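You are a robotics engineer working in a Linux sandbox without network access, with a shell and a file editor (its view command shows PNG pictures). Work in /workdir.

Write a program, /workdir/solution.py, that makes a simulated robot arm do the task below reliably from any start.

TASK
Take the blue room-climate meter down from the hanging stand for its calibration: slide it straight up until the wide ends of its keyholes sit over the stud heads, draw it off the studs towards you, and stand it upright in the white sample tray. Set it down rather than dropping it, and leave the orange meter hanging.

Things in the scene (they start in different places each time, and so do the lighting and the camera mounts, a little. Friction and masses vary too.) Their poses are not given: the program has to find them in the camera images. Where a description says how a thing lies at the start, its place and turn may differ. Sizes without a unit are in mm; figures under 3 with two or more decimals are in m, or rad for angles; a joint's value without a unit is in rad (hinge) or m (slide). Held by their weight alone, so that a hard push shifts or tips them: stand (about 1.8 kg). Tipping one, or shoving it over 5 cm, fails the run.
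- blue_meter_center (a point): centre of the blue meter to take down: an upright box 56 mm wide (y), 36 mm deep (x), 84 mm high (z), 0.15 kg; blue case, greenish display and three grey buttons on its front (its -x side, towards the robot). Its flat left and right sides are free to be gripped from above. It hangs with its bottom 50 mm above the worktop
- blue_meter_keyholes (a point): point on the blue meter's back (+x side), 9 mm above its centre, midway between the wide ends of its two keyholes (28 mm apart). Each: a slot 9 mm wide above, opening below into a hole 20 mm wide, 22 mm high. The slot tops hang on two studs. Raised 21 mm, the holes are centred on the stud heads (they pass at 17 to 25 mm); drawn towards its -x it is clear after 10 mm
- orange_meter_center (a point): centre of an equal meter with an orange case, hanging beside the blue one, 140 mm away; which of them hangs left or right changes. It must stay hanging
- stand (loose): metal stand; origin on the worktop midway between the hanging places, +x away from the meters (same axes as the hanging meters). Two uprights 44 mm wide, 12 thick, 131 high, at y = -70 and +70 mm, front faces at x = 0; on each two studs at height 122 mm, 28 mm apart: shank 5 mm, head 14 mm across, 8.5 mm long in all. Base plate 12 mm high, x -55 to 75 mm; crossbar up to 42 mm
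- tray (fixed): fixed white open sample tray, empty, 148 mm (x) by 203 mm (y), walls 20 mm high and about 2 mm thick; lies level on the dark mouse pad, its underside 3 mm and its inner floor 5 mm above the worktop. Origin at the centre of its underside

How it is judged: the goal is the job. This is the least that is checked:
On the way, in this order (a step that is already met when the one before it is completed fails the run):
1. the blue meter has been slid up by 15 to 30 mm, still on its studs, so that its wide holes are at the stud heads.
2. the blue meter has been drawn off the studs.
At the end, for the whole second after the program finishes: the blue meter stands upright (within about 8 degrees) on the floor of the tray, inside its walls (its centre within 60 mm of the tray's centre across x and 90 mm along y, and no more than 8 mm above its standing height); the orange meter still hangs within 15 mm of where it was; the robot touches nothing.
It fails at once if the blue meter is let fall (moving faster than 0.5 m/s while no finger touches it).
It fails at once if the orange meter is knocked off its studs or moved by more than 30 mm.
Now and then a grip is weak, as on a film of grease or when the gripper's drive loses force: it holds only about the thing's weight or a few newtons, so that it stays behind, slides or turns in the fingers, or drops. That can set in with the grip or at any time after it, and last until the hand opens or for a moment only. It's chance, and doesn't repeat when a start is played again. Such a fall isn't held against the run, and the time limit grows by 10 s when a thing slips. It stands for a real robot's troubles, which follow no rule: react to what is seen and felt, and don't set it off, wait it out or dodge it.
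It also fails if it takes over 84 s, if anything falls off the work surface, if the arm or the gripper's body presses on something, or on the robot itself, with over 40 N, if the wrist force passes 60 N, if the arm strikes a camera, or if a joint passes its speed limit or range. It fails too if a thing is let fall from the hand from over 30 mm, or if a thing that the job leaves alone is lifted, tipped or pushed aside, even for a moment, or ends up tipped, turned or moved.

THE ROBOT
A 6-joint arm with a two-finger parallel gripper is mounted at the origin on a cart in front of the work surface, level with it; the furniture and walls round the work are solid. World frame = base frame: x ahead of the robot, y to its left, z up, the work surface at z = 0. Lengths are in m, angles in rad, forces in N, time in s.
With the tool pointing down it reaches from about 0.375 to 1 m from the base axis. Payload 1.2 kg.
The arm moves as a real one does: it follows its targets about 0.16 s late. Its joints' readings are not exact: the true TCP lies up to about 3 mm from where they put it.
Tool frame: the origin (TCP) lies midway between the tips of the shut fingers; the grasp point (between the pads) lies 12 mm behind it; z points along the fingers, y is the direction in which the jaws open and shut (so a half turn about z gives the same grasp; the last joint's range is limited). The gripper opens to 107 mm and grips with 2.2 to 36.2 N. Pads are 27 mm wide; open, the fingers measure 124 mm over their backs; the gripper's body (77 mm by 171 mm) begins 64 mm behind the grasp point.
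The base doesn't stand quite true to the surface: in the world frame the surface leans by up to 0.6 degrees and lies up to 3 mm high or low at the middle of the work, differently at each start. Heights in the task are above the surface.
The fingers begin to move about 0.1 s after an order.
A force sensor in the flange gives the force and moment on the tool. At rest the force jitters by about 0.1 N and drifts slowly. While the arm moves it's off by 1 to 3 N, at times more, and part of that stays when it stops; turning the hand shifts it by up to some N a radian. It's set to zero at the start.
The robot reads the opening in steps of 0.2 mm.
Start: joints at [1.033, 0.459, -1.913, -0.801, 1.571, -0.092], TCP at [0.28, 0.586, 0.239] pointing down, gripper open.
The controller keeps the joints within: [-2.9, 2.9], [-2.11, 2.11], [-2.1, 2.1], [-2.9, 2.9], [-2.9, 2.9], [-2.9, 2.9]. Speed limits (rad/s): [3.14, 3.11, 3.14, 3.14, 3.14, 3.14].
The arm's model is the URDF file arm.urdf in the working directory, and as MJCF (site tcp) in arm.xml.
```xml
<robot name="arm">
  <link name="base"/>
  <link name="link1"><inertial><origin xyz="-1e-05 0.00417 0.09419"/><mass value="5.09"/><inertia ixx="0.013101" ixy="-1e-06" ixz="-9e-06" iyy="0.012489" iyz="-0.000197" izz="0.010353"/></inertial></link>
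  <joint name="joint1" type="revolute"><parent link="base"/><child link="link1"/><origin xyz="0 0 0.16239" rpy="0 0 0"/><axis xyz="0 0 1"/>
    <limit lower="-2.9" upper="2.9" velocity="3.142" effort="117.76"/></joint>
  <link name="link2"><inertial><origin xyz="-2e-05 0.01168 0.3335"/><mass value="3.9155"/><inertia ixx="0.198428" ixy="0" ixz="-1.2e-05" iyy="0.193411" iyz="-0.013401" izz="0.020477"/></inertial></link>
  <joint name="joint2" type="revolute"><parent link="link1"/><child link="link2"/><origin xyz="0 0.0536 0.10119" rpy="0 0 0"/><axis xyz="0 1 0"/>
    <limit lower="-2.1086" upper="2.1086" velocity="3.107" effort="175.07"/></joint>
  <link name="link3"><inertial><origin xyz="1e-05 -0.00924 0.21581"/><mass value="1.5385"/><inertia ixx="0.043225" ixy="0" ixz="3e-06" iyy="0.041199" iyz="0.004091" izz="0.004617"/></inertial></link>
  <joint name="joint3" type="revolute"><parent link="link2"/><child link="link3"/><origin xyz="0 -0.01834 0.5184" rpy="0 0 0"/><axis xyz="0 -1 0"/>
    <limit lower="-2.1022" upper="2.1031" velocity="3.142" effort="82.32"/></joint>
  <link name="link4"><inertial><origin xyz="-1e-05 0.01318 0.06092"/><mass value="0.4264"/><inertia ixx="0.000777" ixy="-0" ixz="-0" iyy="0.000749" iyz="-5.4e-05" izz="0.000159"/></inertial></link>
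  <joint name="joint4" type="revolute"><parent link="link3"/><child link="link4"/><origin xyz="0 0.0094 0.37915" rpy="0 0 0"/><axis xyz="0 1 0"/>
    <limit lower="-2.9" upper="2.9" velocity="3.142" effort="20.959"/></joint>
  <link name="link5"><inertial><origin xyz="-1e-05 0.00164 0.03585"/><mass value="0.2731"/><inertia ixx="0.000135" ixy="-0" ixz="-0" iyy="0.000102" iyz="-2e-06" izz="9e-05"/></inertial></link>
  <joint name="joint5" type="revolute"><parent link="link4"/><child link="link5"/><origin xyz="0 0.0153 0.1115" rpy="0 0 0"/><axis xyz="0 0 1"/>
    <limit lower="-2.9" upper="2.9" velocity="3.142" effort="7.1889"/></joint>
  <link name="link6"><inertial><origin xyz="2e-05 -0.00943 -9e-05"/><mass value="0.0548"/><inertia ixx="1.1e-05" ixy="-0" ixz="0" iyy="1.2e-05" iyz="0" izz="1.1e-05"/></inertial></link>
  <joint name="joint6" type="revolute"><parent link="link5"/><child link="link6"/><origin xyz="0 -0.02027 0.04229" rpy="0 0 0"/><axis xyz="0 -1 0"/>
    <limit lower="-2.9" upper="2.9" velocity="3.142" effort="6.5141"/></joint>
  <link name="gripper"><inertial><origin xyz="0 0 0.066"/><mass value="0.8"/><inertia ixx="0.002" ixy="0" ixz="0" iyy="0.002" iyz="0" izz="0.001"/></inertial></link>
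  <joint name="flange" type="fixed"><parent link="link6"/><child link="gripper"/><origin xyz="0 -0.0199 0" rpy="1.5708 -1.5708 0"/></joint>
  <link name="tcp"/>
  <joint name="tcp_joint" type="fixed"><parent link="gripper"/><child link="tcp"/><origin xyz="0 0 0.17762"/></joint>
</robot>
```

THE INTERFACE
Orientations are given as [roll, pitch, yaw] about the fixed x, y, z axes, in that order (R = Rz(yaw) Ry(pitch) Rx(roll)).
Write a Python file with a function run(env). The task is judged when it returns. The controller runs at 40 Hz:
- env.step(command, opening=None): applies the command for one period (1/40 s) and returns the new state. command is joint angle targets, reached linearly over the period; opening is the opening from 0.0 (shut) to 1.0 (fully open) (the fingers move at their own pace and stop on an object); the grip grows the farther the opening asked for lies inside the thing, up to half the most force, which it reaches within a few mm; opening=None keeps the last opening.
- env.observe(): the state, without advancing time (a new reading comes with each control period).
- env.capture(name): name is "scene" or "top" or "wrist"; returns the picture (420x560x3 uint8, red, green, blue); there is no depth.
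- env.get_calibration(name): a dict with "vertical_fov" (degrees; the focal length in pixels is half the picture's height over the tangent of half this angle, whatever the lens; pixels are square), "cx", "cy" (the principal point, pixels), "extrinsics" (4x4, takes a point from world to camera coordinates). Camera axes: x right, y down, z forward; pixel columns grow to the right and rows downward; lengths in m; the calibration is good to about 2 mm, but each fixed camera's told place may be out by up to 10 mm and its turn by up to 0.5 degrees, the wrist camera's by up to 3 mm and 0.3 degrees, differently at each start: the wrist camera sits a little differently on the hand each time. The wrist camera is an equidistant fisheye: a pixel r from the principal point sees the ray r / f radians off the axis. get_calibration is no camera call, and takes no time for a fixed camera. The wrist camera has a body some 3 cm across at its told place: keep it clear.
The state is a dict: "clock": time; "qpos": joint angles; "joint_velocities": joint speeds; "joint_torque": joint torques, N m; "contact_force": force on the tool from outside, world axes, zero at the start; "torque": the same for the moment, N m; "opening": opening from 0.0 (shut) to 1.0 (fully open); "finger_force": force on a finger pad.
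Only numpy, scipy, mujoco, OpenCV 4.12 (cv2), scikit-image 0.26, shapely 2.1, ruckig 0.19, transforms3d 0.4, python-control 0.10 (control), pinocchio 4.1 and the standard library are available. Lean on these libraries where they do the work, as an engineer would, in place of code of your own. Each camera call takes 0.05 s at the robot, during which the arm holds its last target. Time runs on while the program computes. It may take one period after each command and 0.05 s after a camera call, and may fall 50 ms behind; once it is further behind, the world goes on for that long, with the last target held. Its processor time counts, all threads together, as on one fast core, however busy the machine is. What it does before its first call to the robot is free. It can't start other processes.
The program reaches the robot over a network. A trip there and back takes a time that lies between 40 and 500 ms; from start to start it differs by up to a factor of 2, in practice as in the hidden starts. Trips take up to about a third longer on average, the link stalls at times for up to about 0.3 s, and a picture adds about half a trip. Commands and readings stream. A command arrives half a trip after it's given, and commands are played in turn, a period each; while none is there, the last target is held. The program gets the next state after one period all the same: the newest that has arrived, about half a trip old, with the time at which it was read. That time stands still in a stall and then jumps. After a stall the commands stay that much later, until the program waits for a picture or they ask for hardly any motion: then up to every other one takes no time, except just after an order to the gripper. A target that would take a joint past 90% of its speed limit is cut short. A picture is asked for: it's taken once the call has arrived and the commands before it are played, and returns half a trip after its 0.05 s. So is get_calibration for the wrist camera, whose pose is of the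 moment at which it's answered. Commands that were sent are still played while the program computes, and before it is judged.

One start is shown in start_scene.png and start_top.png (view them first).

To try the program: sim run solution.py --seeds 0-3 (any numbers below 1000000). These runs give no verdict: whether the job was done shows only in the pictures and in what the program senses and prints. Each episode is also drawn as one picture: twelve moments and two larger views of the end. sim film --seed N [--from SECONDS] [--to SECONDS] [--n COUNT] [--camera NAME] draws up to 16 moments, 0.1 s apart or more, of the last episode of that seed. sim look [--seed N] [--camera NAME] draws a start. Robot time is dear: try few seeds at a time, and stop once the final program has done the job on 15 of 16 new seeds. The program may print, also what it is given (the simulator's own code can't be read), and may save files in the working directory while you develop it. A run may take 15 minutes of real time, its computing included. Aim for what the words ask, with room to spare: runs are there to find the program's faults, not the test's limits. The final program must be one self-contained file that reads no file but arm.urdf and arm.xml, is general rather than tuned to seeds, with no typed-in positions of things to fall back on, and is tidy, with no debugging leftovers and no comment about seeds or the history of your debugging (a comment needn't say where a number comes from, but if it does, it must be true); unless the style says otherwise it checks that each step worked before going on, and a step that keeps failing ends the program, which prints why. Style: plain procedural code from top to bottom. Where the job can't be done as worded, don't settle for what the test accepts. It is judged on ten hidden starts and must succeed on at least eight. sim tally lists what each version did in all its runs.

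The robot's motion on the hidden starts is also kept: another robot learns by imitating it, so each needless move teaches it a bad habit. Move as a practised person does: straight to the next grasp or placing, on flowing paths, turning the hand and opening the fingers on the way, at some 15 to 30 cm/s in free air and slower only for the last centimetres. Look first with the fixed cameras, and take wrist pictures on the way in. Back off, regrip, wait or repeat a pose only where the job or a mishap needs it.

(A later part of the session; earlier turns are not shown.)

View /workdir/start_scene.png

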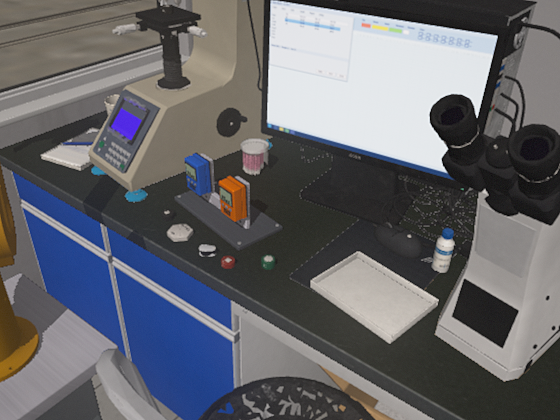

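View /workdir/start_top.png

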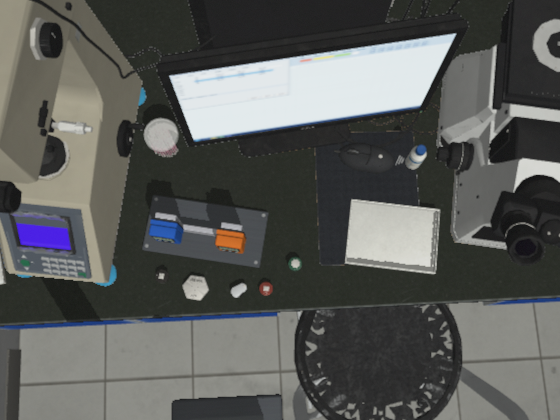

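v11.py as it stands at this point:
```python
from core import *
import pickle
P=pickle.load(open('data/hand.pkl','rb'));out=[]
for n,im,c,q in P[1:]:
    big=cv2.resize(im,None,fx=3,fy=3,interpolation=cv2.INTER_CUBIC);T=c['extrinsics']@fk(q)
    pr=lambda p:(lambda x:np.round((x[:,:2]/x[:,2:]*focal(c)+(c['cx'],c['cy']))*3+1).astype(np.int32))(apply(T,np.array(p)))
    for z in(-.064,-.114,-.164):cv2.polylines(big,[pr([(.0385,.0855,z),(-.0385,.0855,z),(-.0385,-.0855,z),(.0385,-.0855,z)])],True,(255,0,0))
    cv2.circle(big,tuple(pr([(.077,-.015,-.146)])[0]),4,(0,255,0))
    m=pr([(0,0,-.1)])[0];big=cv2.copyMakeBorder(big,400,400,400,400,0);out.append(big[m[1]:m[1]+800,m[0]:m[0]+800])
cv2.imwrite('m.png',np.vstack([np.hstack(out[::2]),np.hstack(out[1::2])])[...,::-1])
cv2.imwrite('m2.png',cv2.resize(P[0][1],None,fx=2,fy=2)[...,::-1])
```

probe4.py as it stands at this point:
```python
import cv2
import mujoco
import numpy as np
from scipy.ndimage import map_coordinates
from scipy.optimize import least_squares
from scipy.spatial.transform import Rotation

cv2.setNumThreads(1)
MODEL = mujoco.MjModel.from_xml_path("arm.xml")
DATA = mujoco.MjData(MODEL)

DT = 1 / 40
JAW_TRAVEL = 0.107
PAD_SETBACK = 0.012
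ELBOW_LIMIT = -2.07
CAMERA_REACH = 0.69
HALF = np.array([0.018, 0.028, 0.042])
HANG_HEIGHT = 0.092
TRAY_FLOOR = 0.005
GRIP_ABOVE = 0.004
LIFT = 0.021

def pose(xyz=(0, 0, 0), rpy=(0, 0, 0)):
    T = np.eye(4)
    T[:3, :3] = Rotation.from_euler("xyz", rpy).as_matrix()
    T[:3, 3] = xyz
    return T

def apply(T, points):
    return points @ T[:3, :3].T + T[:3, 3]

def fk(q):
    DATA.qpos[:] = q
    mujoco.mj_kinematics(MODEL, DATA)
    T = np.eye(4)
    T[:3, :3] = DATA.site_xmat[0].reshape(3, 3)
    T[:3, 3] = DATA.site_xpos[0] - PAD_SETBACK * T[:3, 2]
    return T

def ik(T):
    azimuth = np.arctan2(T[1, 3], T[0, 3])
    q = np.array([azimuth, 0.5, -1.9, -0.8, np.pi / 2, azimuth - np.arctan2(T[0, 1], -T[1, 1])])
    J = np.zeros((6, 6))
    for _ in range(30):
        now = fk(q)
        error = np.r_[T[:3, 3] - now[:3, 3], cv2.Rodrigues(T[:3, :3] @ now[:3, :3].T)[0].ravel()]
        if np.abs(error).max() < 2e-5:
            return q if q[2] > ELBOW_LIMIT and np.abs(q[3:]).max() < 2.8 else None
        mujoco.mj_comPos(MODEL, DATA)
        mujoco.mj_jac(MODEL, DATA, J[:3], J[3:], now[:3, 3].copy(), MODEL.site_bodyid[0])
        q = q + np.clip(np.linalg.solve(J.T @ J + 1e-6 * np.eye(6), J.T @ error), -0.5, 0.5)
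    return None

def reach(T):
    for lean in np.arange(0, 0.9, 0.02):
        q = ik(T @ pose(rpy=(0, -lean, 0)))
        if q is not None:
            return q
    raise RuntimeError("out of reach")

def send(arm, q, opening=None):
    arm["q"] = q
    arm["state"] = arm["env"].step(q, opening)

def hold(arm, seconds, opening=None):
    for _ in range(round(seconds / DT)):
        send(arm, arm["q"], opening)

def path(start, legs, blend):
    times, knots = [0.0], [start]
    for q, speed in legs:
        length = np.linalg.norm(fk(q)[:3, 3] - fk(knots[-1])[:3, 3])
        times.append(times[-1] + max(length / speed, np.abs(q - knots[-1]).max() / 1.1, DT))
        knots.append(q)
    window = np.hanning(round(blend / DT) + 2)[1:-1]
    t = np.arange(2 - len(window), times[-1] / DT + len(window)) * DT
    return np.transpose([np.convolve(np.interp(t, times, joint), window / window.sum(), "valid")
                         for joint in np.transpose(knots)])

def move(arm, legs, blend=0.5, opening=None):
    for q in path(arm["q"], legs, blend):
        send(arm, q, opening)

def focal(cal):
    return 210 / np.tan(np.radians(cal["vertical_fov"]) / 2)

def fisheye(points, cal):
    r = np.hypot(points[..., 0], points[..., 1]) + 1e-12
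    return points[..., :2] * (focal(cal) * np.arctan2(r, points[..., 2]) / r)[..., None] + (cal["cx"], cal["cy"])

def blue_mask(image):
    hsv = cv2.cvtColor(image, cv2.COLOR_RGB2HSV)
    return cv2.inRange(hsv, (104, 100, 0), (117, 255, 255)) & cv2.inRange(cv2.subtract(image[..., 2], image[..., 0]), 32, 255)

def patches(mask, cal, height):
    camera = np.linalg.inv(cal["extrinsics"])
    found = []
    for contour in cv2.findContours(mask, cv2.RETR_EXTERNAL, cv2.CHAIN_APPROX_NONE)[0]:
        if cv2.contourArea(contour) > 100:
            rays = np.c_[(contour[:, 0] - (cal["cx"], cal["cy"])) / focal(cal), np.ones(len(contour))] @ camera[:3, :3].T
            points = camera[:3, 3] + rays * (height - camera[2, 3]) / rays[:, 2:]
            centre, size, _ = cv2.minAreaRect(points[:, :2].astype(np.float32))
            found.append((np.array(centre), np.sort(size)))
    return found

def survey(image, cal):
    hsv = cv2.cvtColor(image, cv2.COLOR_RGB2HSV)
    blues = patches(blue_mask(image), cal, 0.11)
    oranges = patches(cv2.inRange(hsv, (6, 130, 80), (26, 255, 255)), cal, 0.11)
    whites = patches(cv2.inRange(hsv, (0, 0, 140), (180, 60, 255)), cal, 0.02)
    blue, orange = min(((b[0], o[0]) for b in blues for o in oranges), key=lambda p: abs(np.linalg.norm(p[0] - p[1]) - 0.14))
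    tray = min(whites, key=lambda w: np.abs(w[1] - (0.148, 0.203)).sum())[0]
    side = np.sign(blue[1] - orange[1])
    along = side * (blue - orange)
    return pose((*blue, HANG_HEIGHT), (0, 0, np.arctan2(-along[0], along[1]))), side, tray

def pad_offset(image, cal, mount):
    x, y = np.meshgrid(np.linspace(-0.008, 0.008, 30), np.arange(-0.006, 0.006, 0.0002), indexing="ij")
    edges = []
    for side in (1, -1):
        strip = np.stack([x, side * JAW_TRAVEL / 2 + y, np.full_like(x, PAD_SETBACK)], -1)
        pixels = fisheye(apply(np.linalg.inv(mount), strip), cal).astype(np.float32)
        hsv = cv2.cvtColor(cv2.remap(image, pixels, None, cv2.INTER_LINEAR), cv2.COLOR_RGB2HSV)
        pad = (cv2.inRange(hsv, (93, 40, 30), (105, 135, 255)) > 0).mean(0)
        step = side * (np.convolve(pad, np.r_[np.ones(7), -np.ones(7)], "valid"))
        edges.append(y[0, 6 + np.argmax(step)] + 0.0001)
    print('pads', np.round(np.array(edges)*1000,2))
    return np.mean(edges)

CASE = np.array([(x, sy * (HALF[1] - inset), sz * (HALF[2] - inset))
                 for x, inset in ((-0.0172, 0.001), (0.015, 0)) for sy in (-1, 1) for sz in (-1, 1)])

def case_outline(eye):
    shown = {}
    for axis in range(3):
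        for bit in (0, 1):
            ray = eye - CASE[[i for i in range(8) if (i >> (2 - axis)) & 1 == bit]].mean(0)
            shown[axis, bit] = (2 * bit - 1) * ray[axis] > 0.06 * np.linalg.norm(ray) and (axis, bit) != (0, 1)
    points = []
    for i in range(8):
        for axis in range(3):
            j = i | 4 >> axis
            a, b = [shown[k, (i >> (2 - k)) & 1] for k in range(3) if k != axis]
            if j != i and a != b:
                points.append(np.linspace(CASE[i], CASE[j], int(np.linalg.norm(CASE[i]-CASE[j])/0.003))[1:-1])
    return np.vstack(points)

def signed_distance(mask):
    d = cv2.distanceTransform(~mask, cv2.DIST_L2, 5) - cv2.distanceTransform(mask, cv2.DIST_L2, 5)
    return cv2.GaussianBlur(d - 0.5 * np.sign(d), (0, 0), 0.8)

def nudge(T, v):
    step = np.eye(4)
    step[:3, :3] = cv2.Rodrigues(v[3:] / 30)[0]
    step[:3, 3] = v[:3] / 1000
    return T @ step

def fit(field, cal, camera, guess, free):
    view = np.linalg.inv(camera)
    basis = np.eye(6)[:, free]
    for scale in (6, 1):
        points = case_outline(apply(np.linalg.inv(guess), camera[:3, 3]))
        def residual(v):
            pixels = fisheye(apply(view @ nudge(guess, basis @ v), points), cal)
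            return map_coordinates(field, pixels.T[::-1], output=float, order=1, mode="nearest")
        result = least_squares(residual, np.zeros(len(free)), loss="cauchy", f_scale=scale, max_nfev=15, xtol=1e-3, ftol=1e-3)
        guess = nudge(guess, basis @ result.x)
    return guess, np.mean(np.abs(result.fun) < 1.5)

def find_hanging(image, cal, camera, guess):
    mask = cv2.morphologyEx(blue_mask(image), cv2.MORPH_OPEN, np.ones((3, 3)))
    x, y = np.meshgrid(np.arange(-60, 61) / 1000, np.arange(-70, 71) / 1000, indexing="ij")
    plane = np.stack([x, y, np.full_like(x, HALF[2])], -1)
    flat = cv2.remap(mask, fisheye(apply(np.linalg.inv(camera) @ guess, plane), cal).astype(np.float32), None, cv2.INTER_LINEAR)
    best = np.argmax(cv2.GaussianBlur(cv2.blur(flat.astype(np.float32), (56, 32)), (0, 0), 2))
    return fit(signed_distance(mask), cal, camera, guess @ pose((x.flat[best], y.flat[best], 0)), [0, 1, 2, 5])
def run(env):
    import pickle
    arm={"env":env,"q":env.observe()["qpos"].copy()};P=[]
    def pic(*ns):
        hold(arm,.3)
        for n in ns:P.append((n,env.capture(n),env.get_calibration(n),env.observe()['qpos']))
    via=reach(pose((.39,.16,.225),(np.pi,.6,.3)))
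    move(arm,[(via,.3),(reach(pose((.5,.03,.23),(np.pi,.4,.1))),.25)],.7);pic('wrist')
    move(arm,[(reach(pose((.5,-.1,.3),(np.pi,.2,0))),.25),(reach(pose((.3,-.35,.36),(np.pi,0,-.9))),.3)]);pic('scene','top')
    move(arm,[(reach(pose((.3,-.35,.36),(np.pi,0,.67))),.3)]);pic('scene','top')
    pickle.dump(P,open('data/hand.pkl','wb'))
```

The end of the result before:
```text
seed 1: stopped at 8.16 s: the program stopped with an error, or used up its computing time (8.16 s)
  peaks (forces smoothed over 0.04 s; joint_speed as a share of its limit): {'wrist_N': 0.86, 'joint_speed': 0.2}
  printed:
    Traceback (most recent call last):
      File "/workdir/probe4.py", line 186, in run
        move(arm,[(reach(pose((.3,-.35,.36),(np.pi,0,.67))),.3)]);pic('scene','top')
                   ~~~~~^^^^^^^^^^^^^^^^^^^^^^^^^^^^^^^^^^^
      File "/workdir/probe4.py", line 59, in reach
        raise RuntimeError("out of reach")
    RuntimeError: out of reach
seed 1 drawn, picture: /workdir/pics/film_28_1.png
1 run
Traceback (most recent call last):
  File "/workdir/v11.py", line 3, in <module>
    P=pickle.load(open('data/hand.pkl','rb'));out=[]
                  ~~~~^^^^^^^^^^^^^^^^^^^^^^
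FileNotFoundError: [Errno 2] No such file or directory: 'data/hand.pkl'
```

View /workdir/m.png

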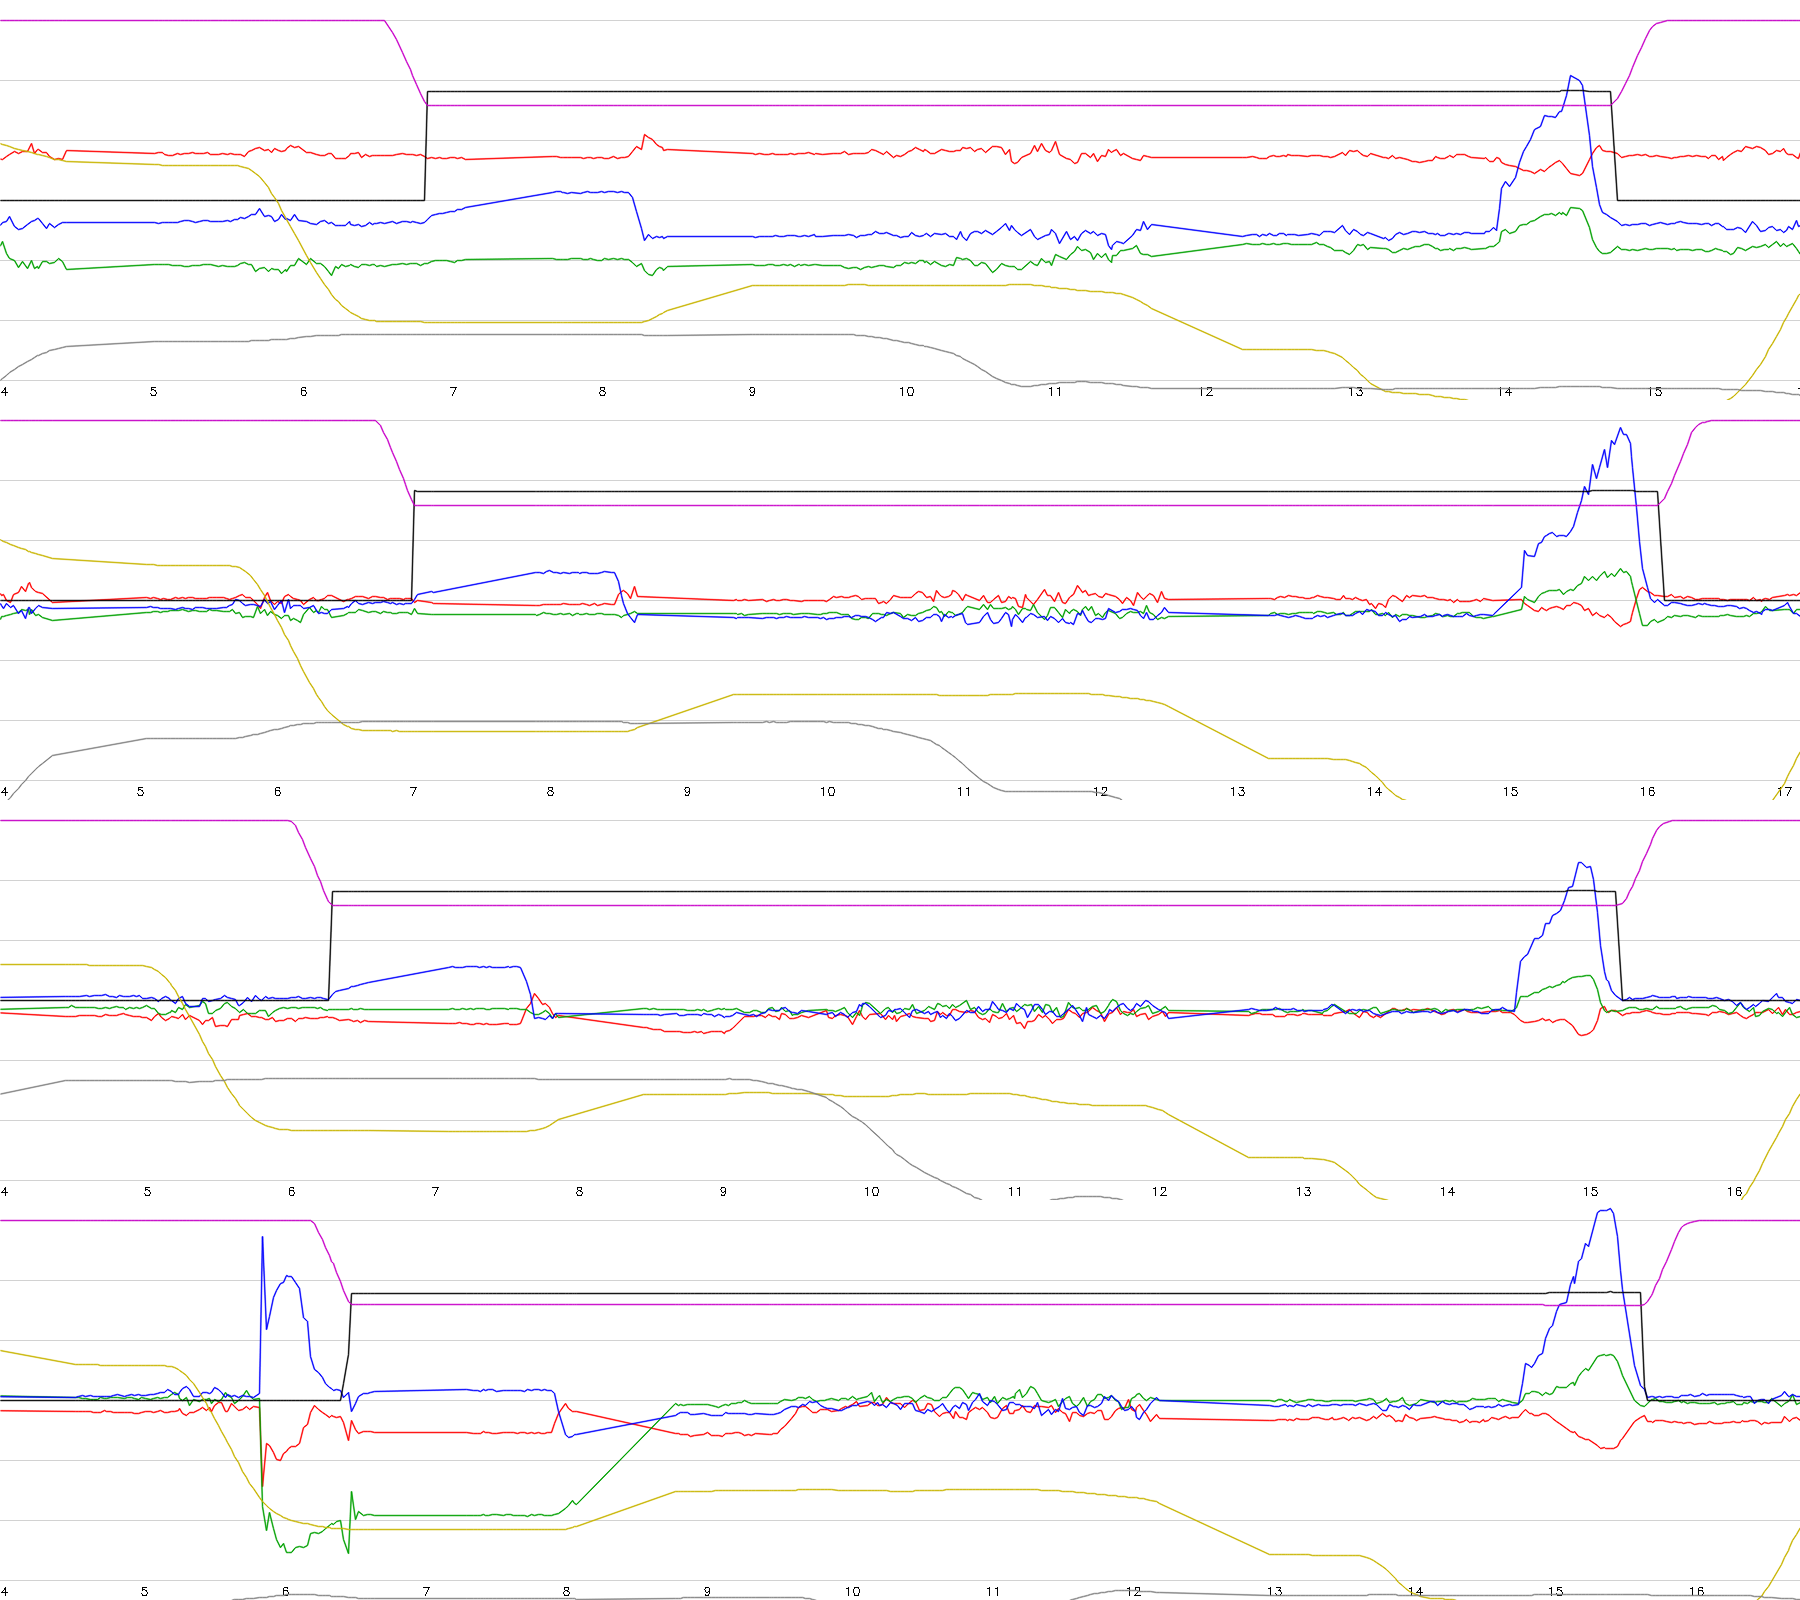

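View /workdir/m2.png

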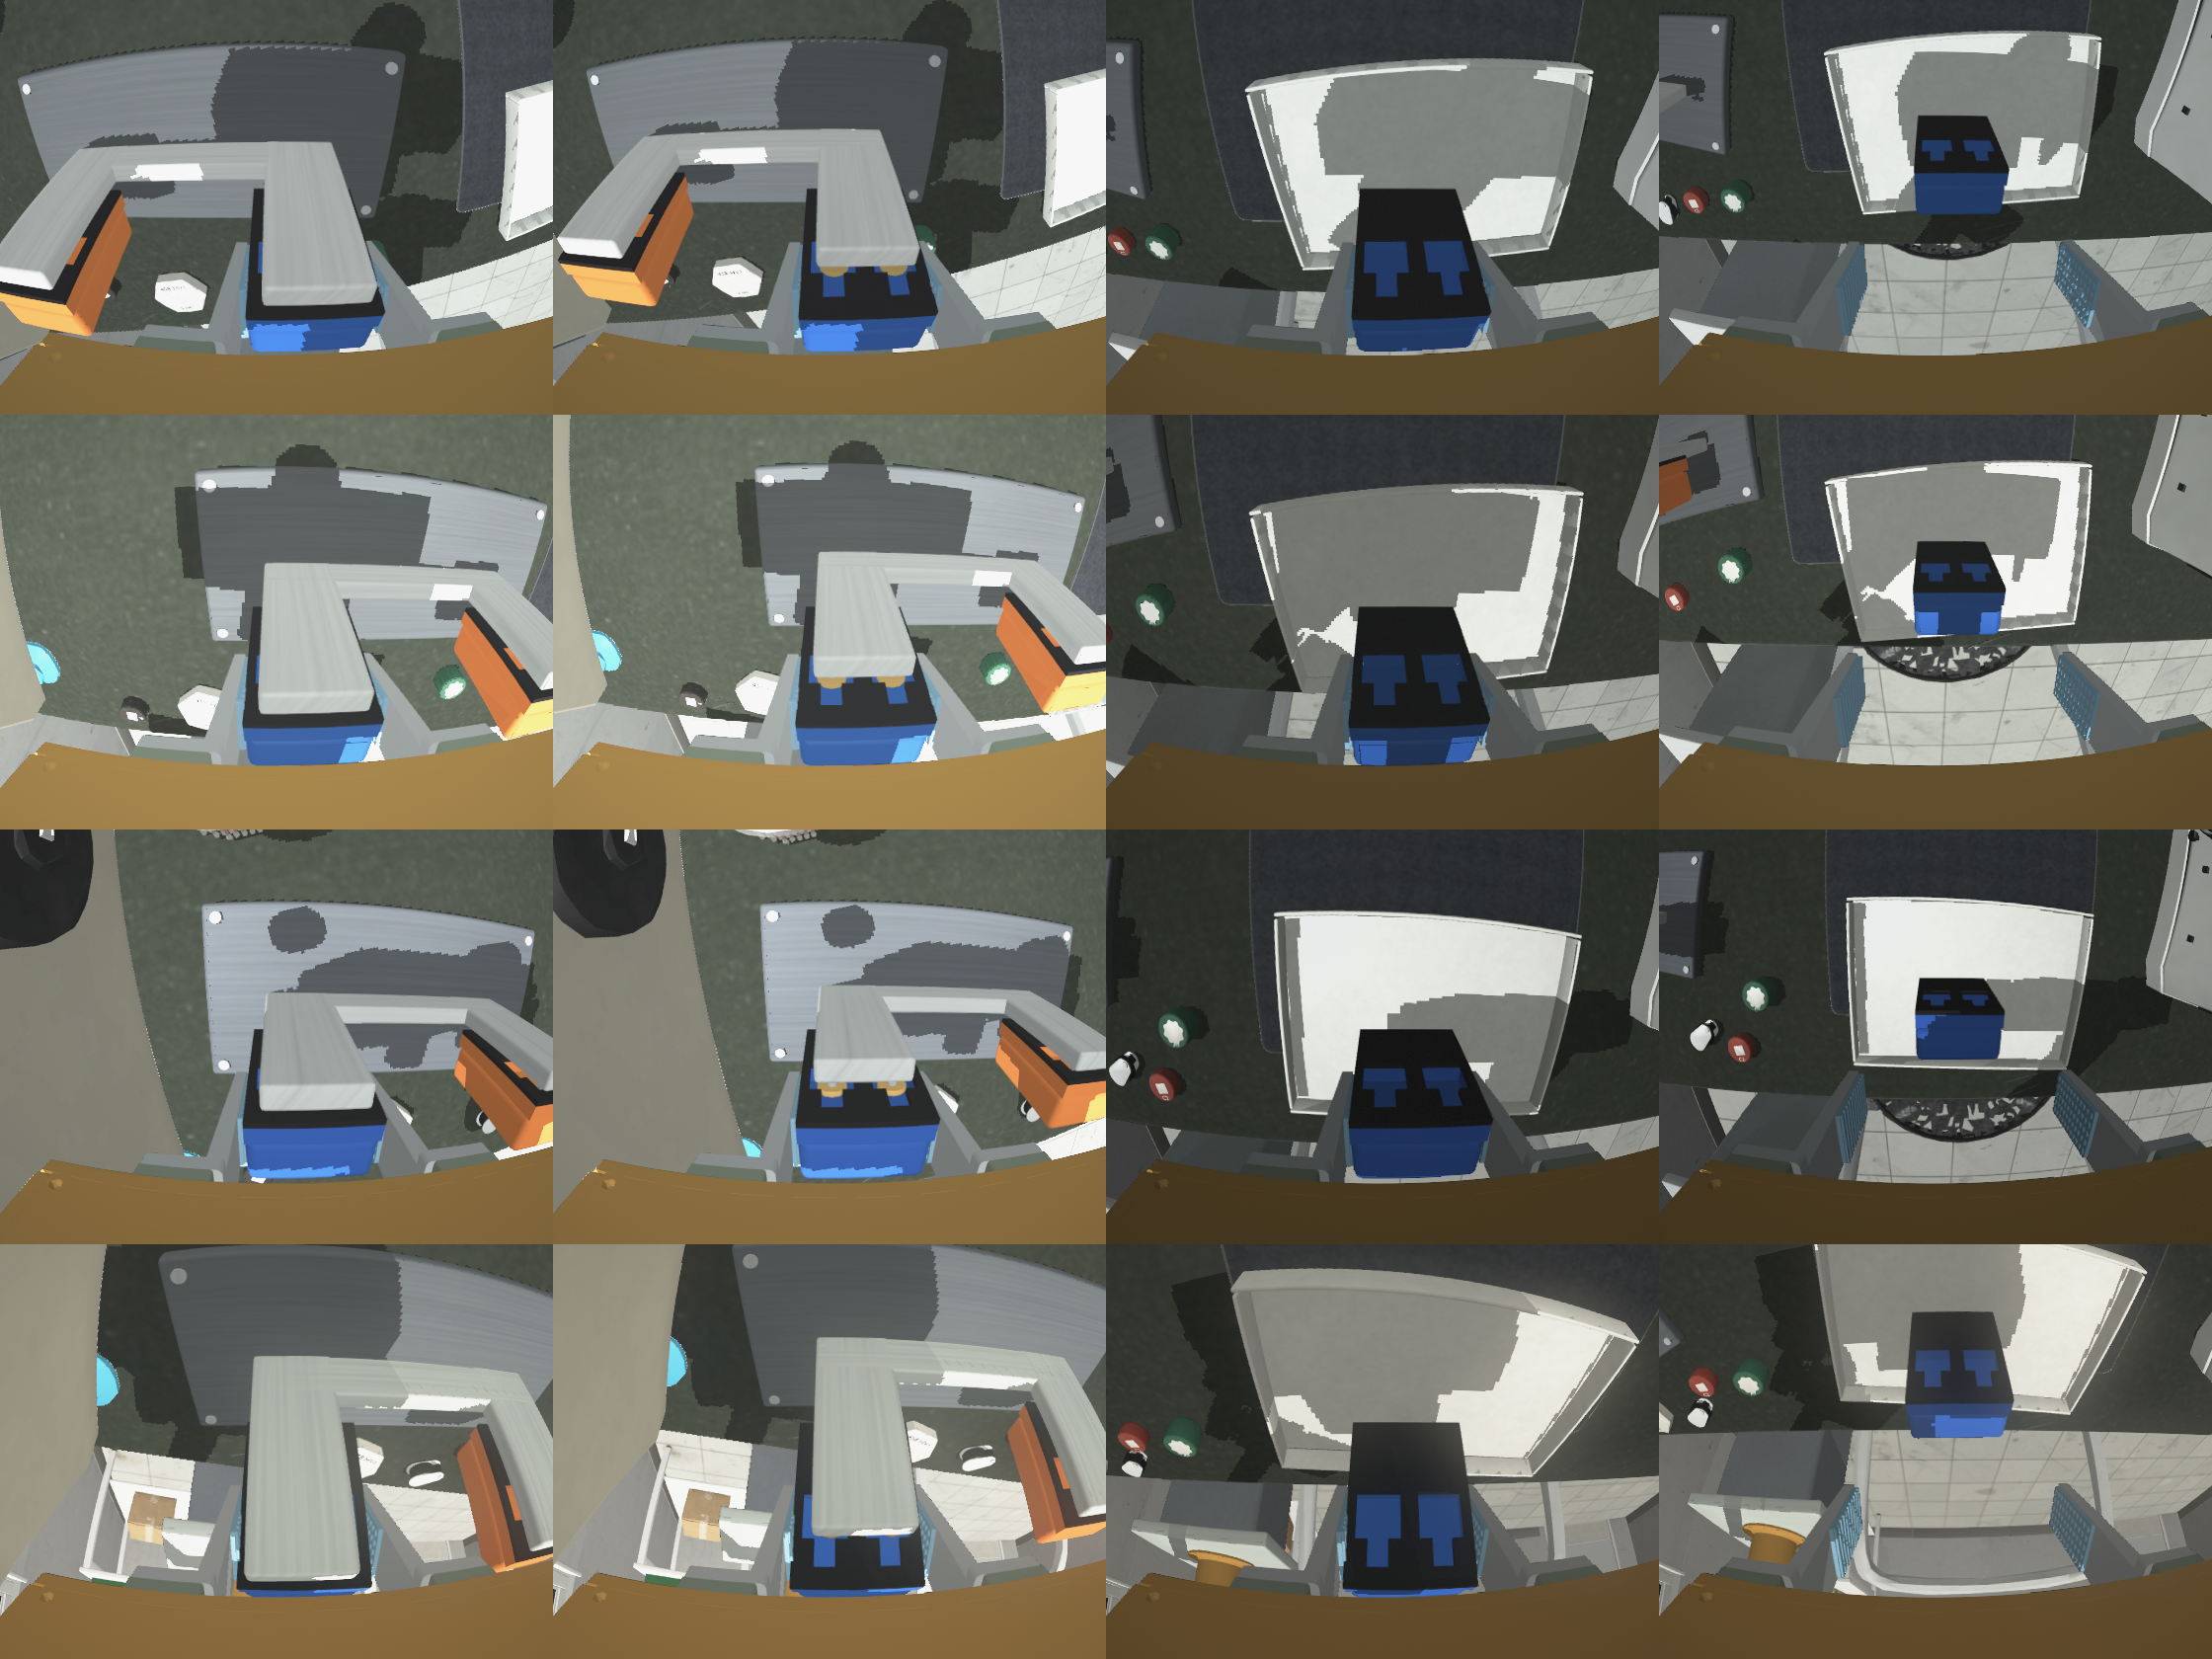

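```bash
cd /workdir; sed -i "s/(reach(pose((.3,-.35,.36),(np.pi,0,.67))),.3)/(arm['q']+[0,0,0,0,0,-1.57],.3)/; s/(.3,-.35,.36),(np.pi,0,-.9)/(.38,-.28,.33),(np.pi,0,-.7)/" probe4.py; sim run probe4.py --seeds 1 && python3 v11.py
```

View /workdir/m.png

View /workdir/m2.png

```text
seed 1: ran (12.71 s)
  peaks (forces smoothed over 0.04 s; joint_speed as a share of its limit): {'wrist_N': 0.88, 'joint_speed': 0.35}
seed 1 drawn, picture: /workdir/pics/film_29_1.png
1 run
```

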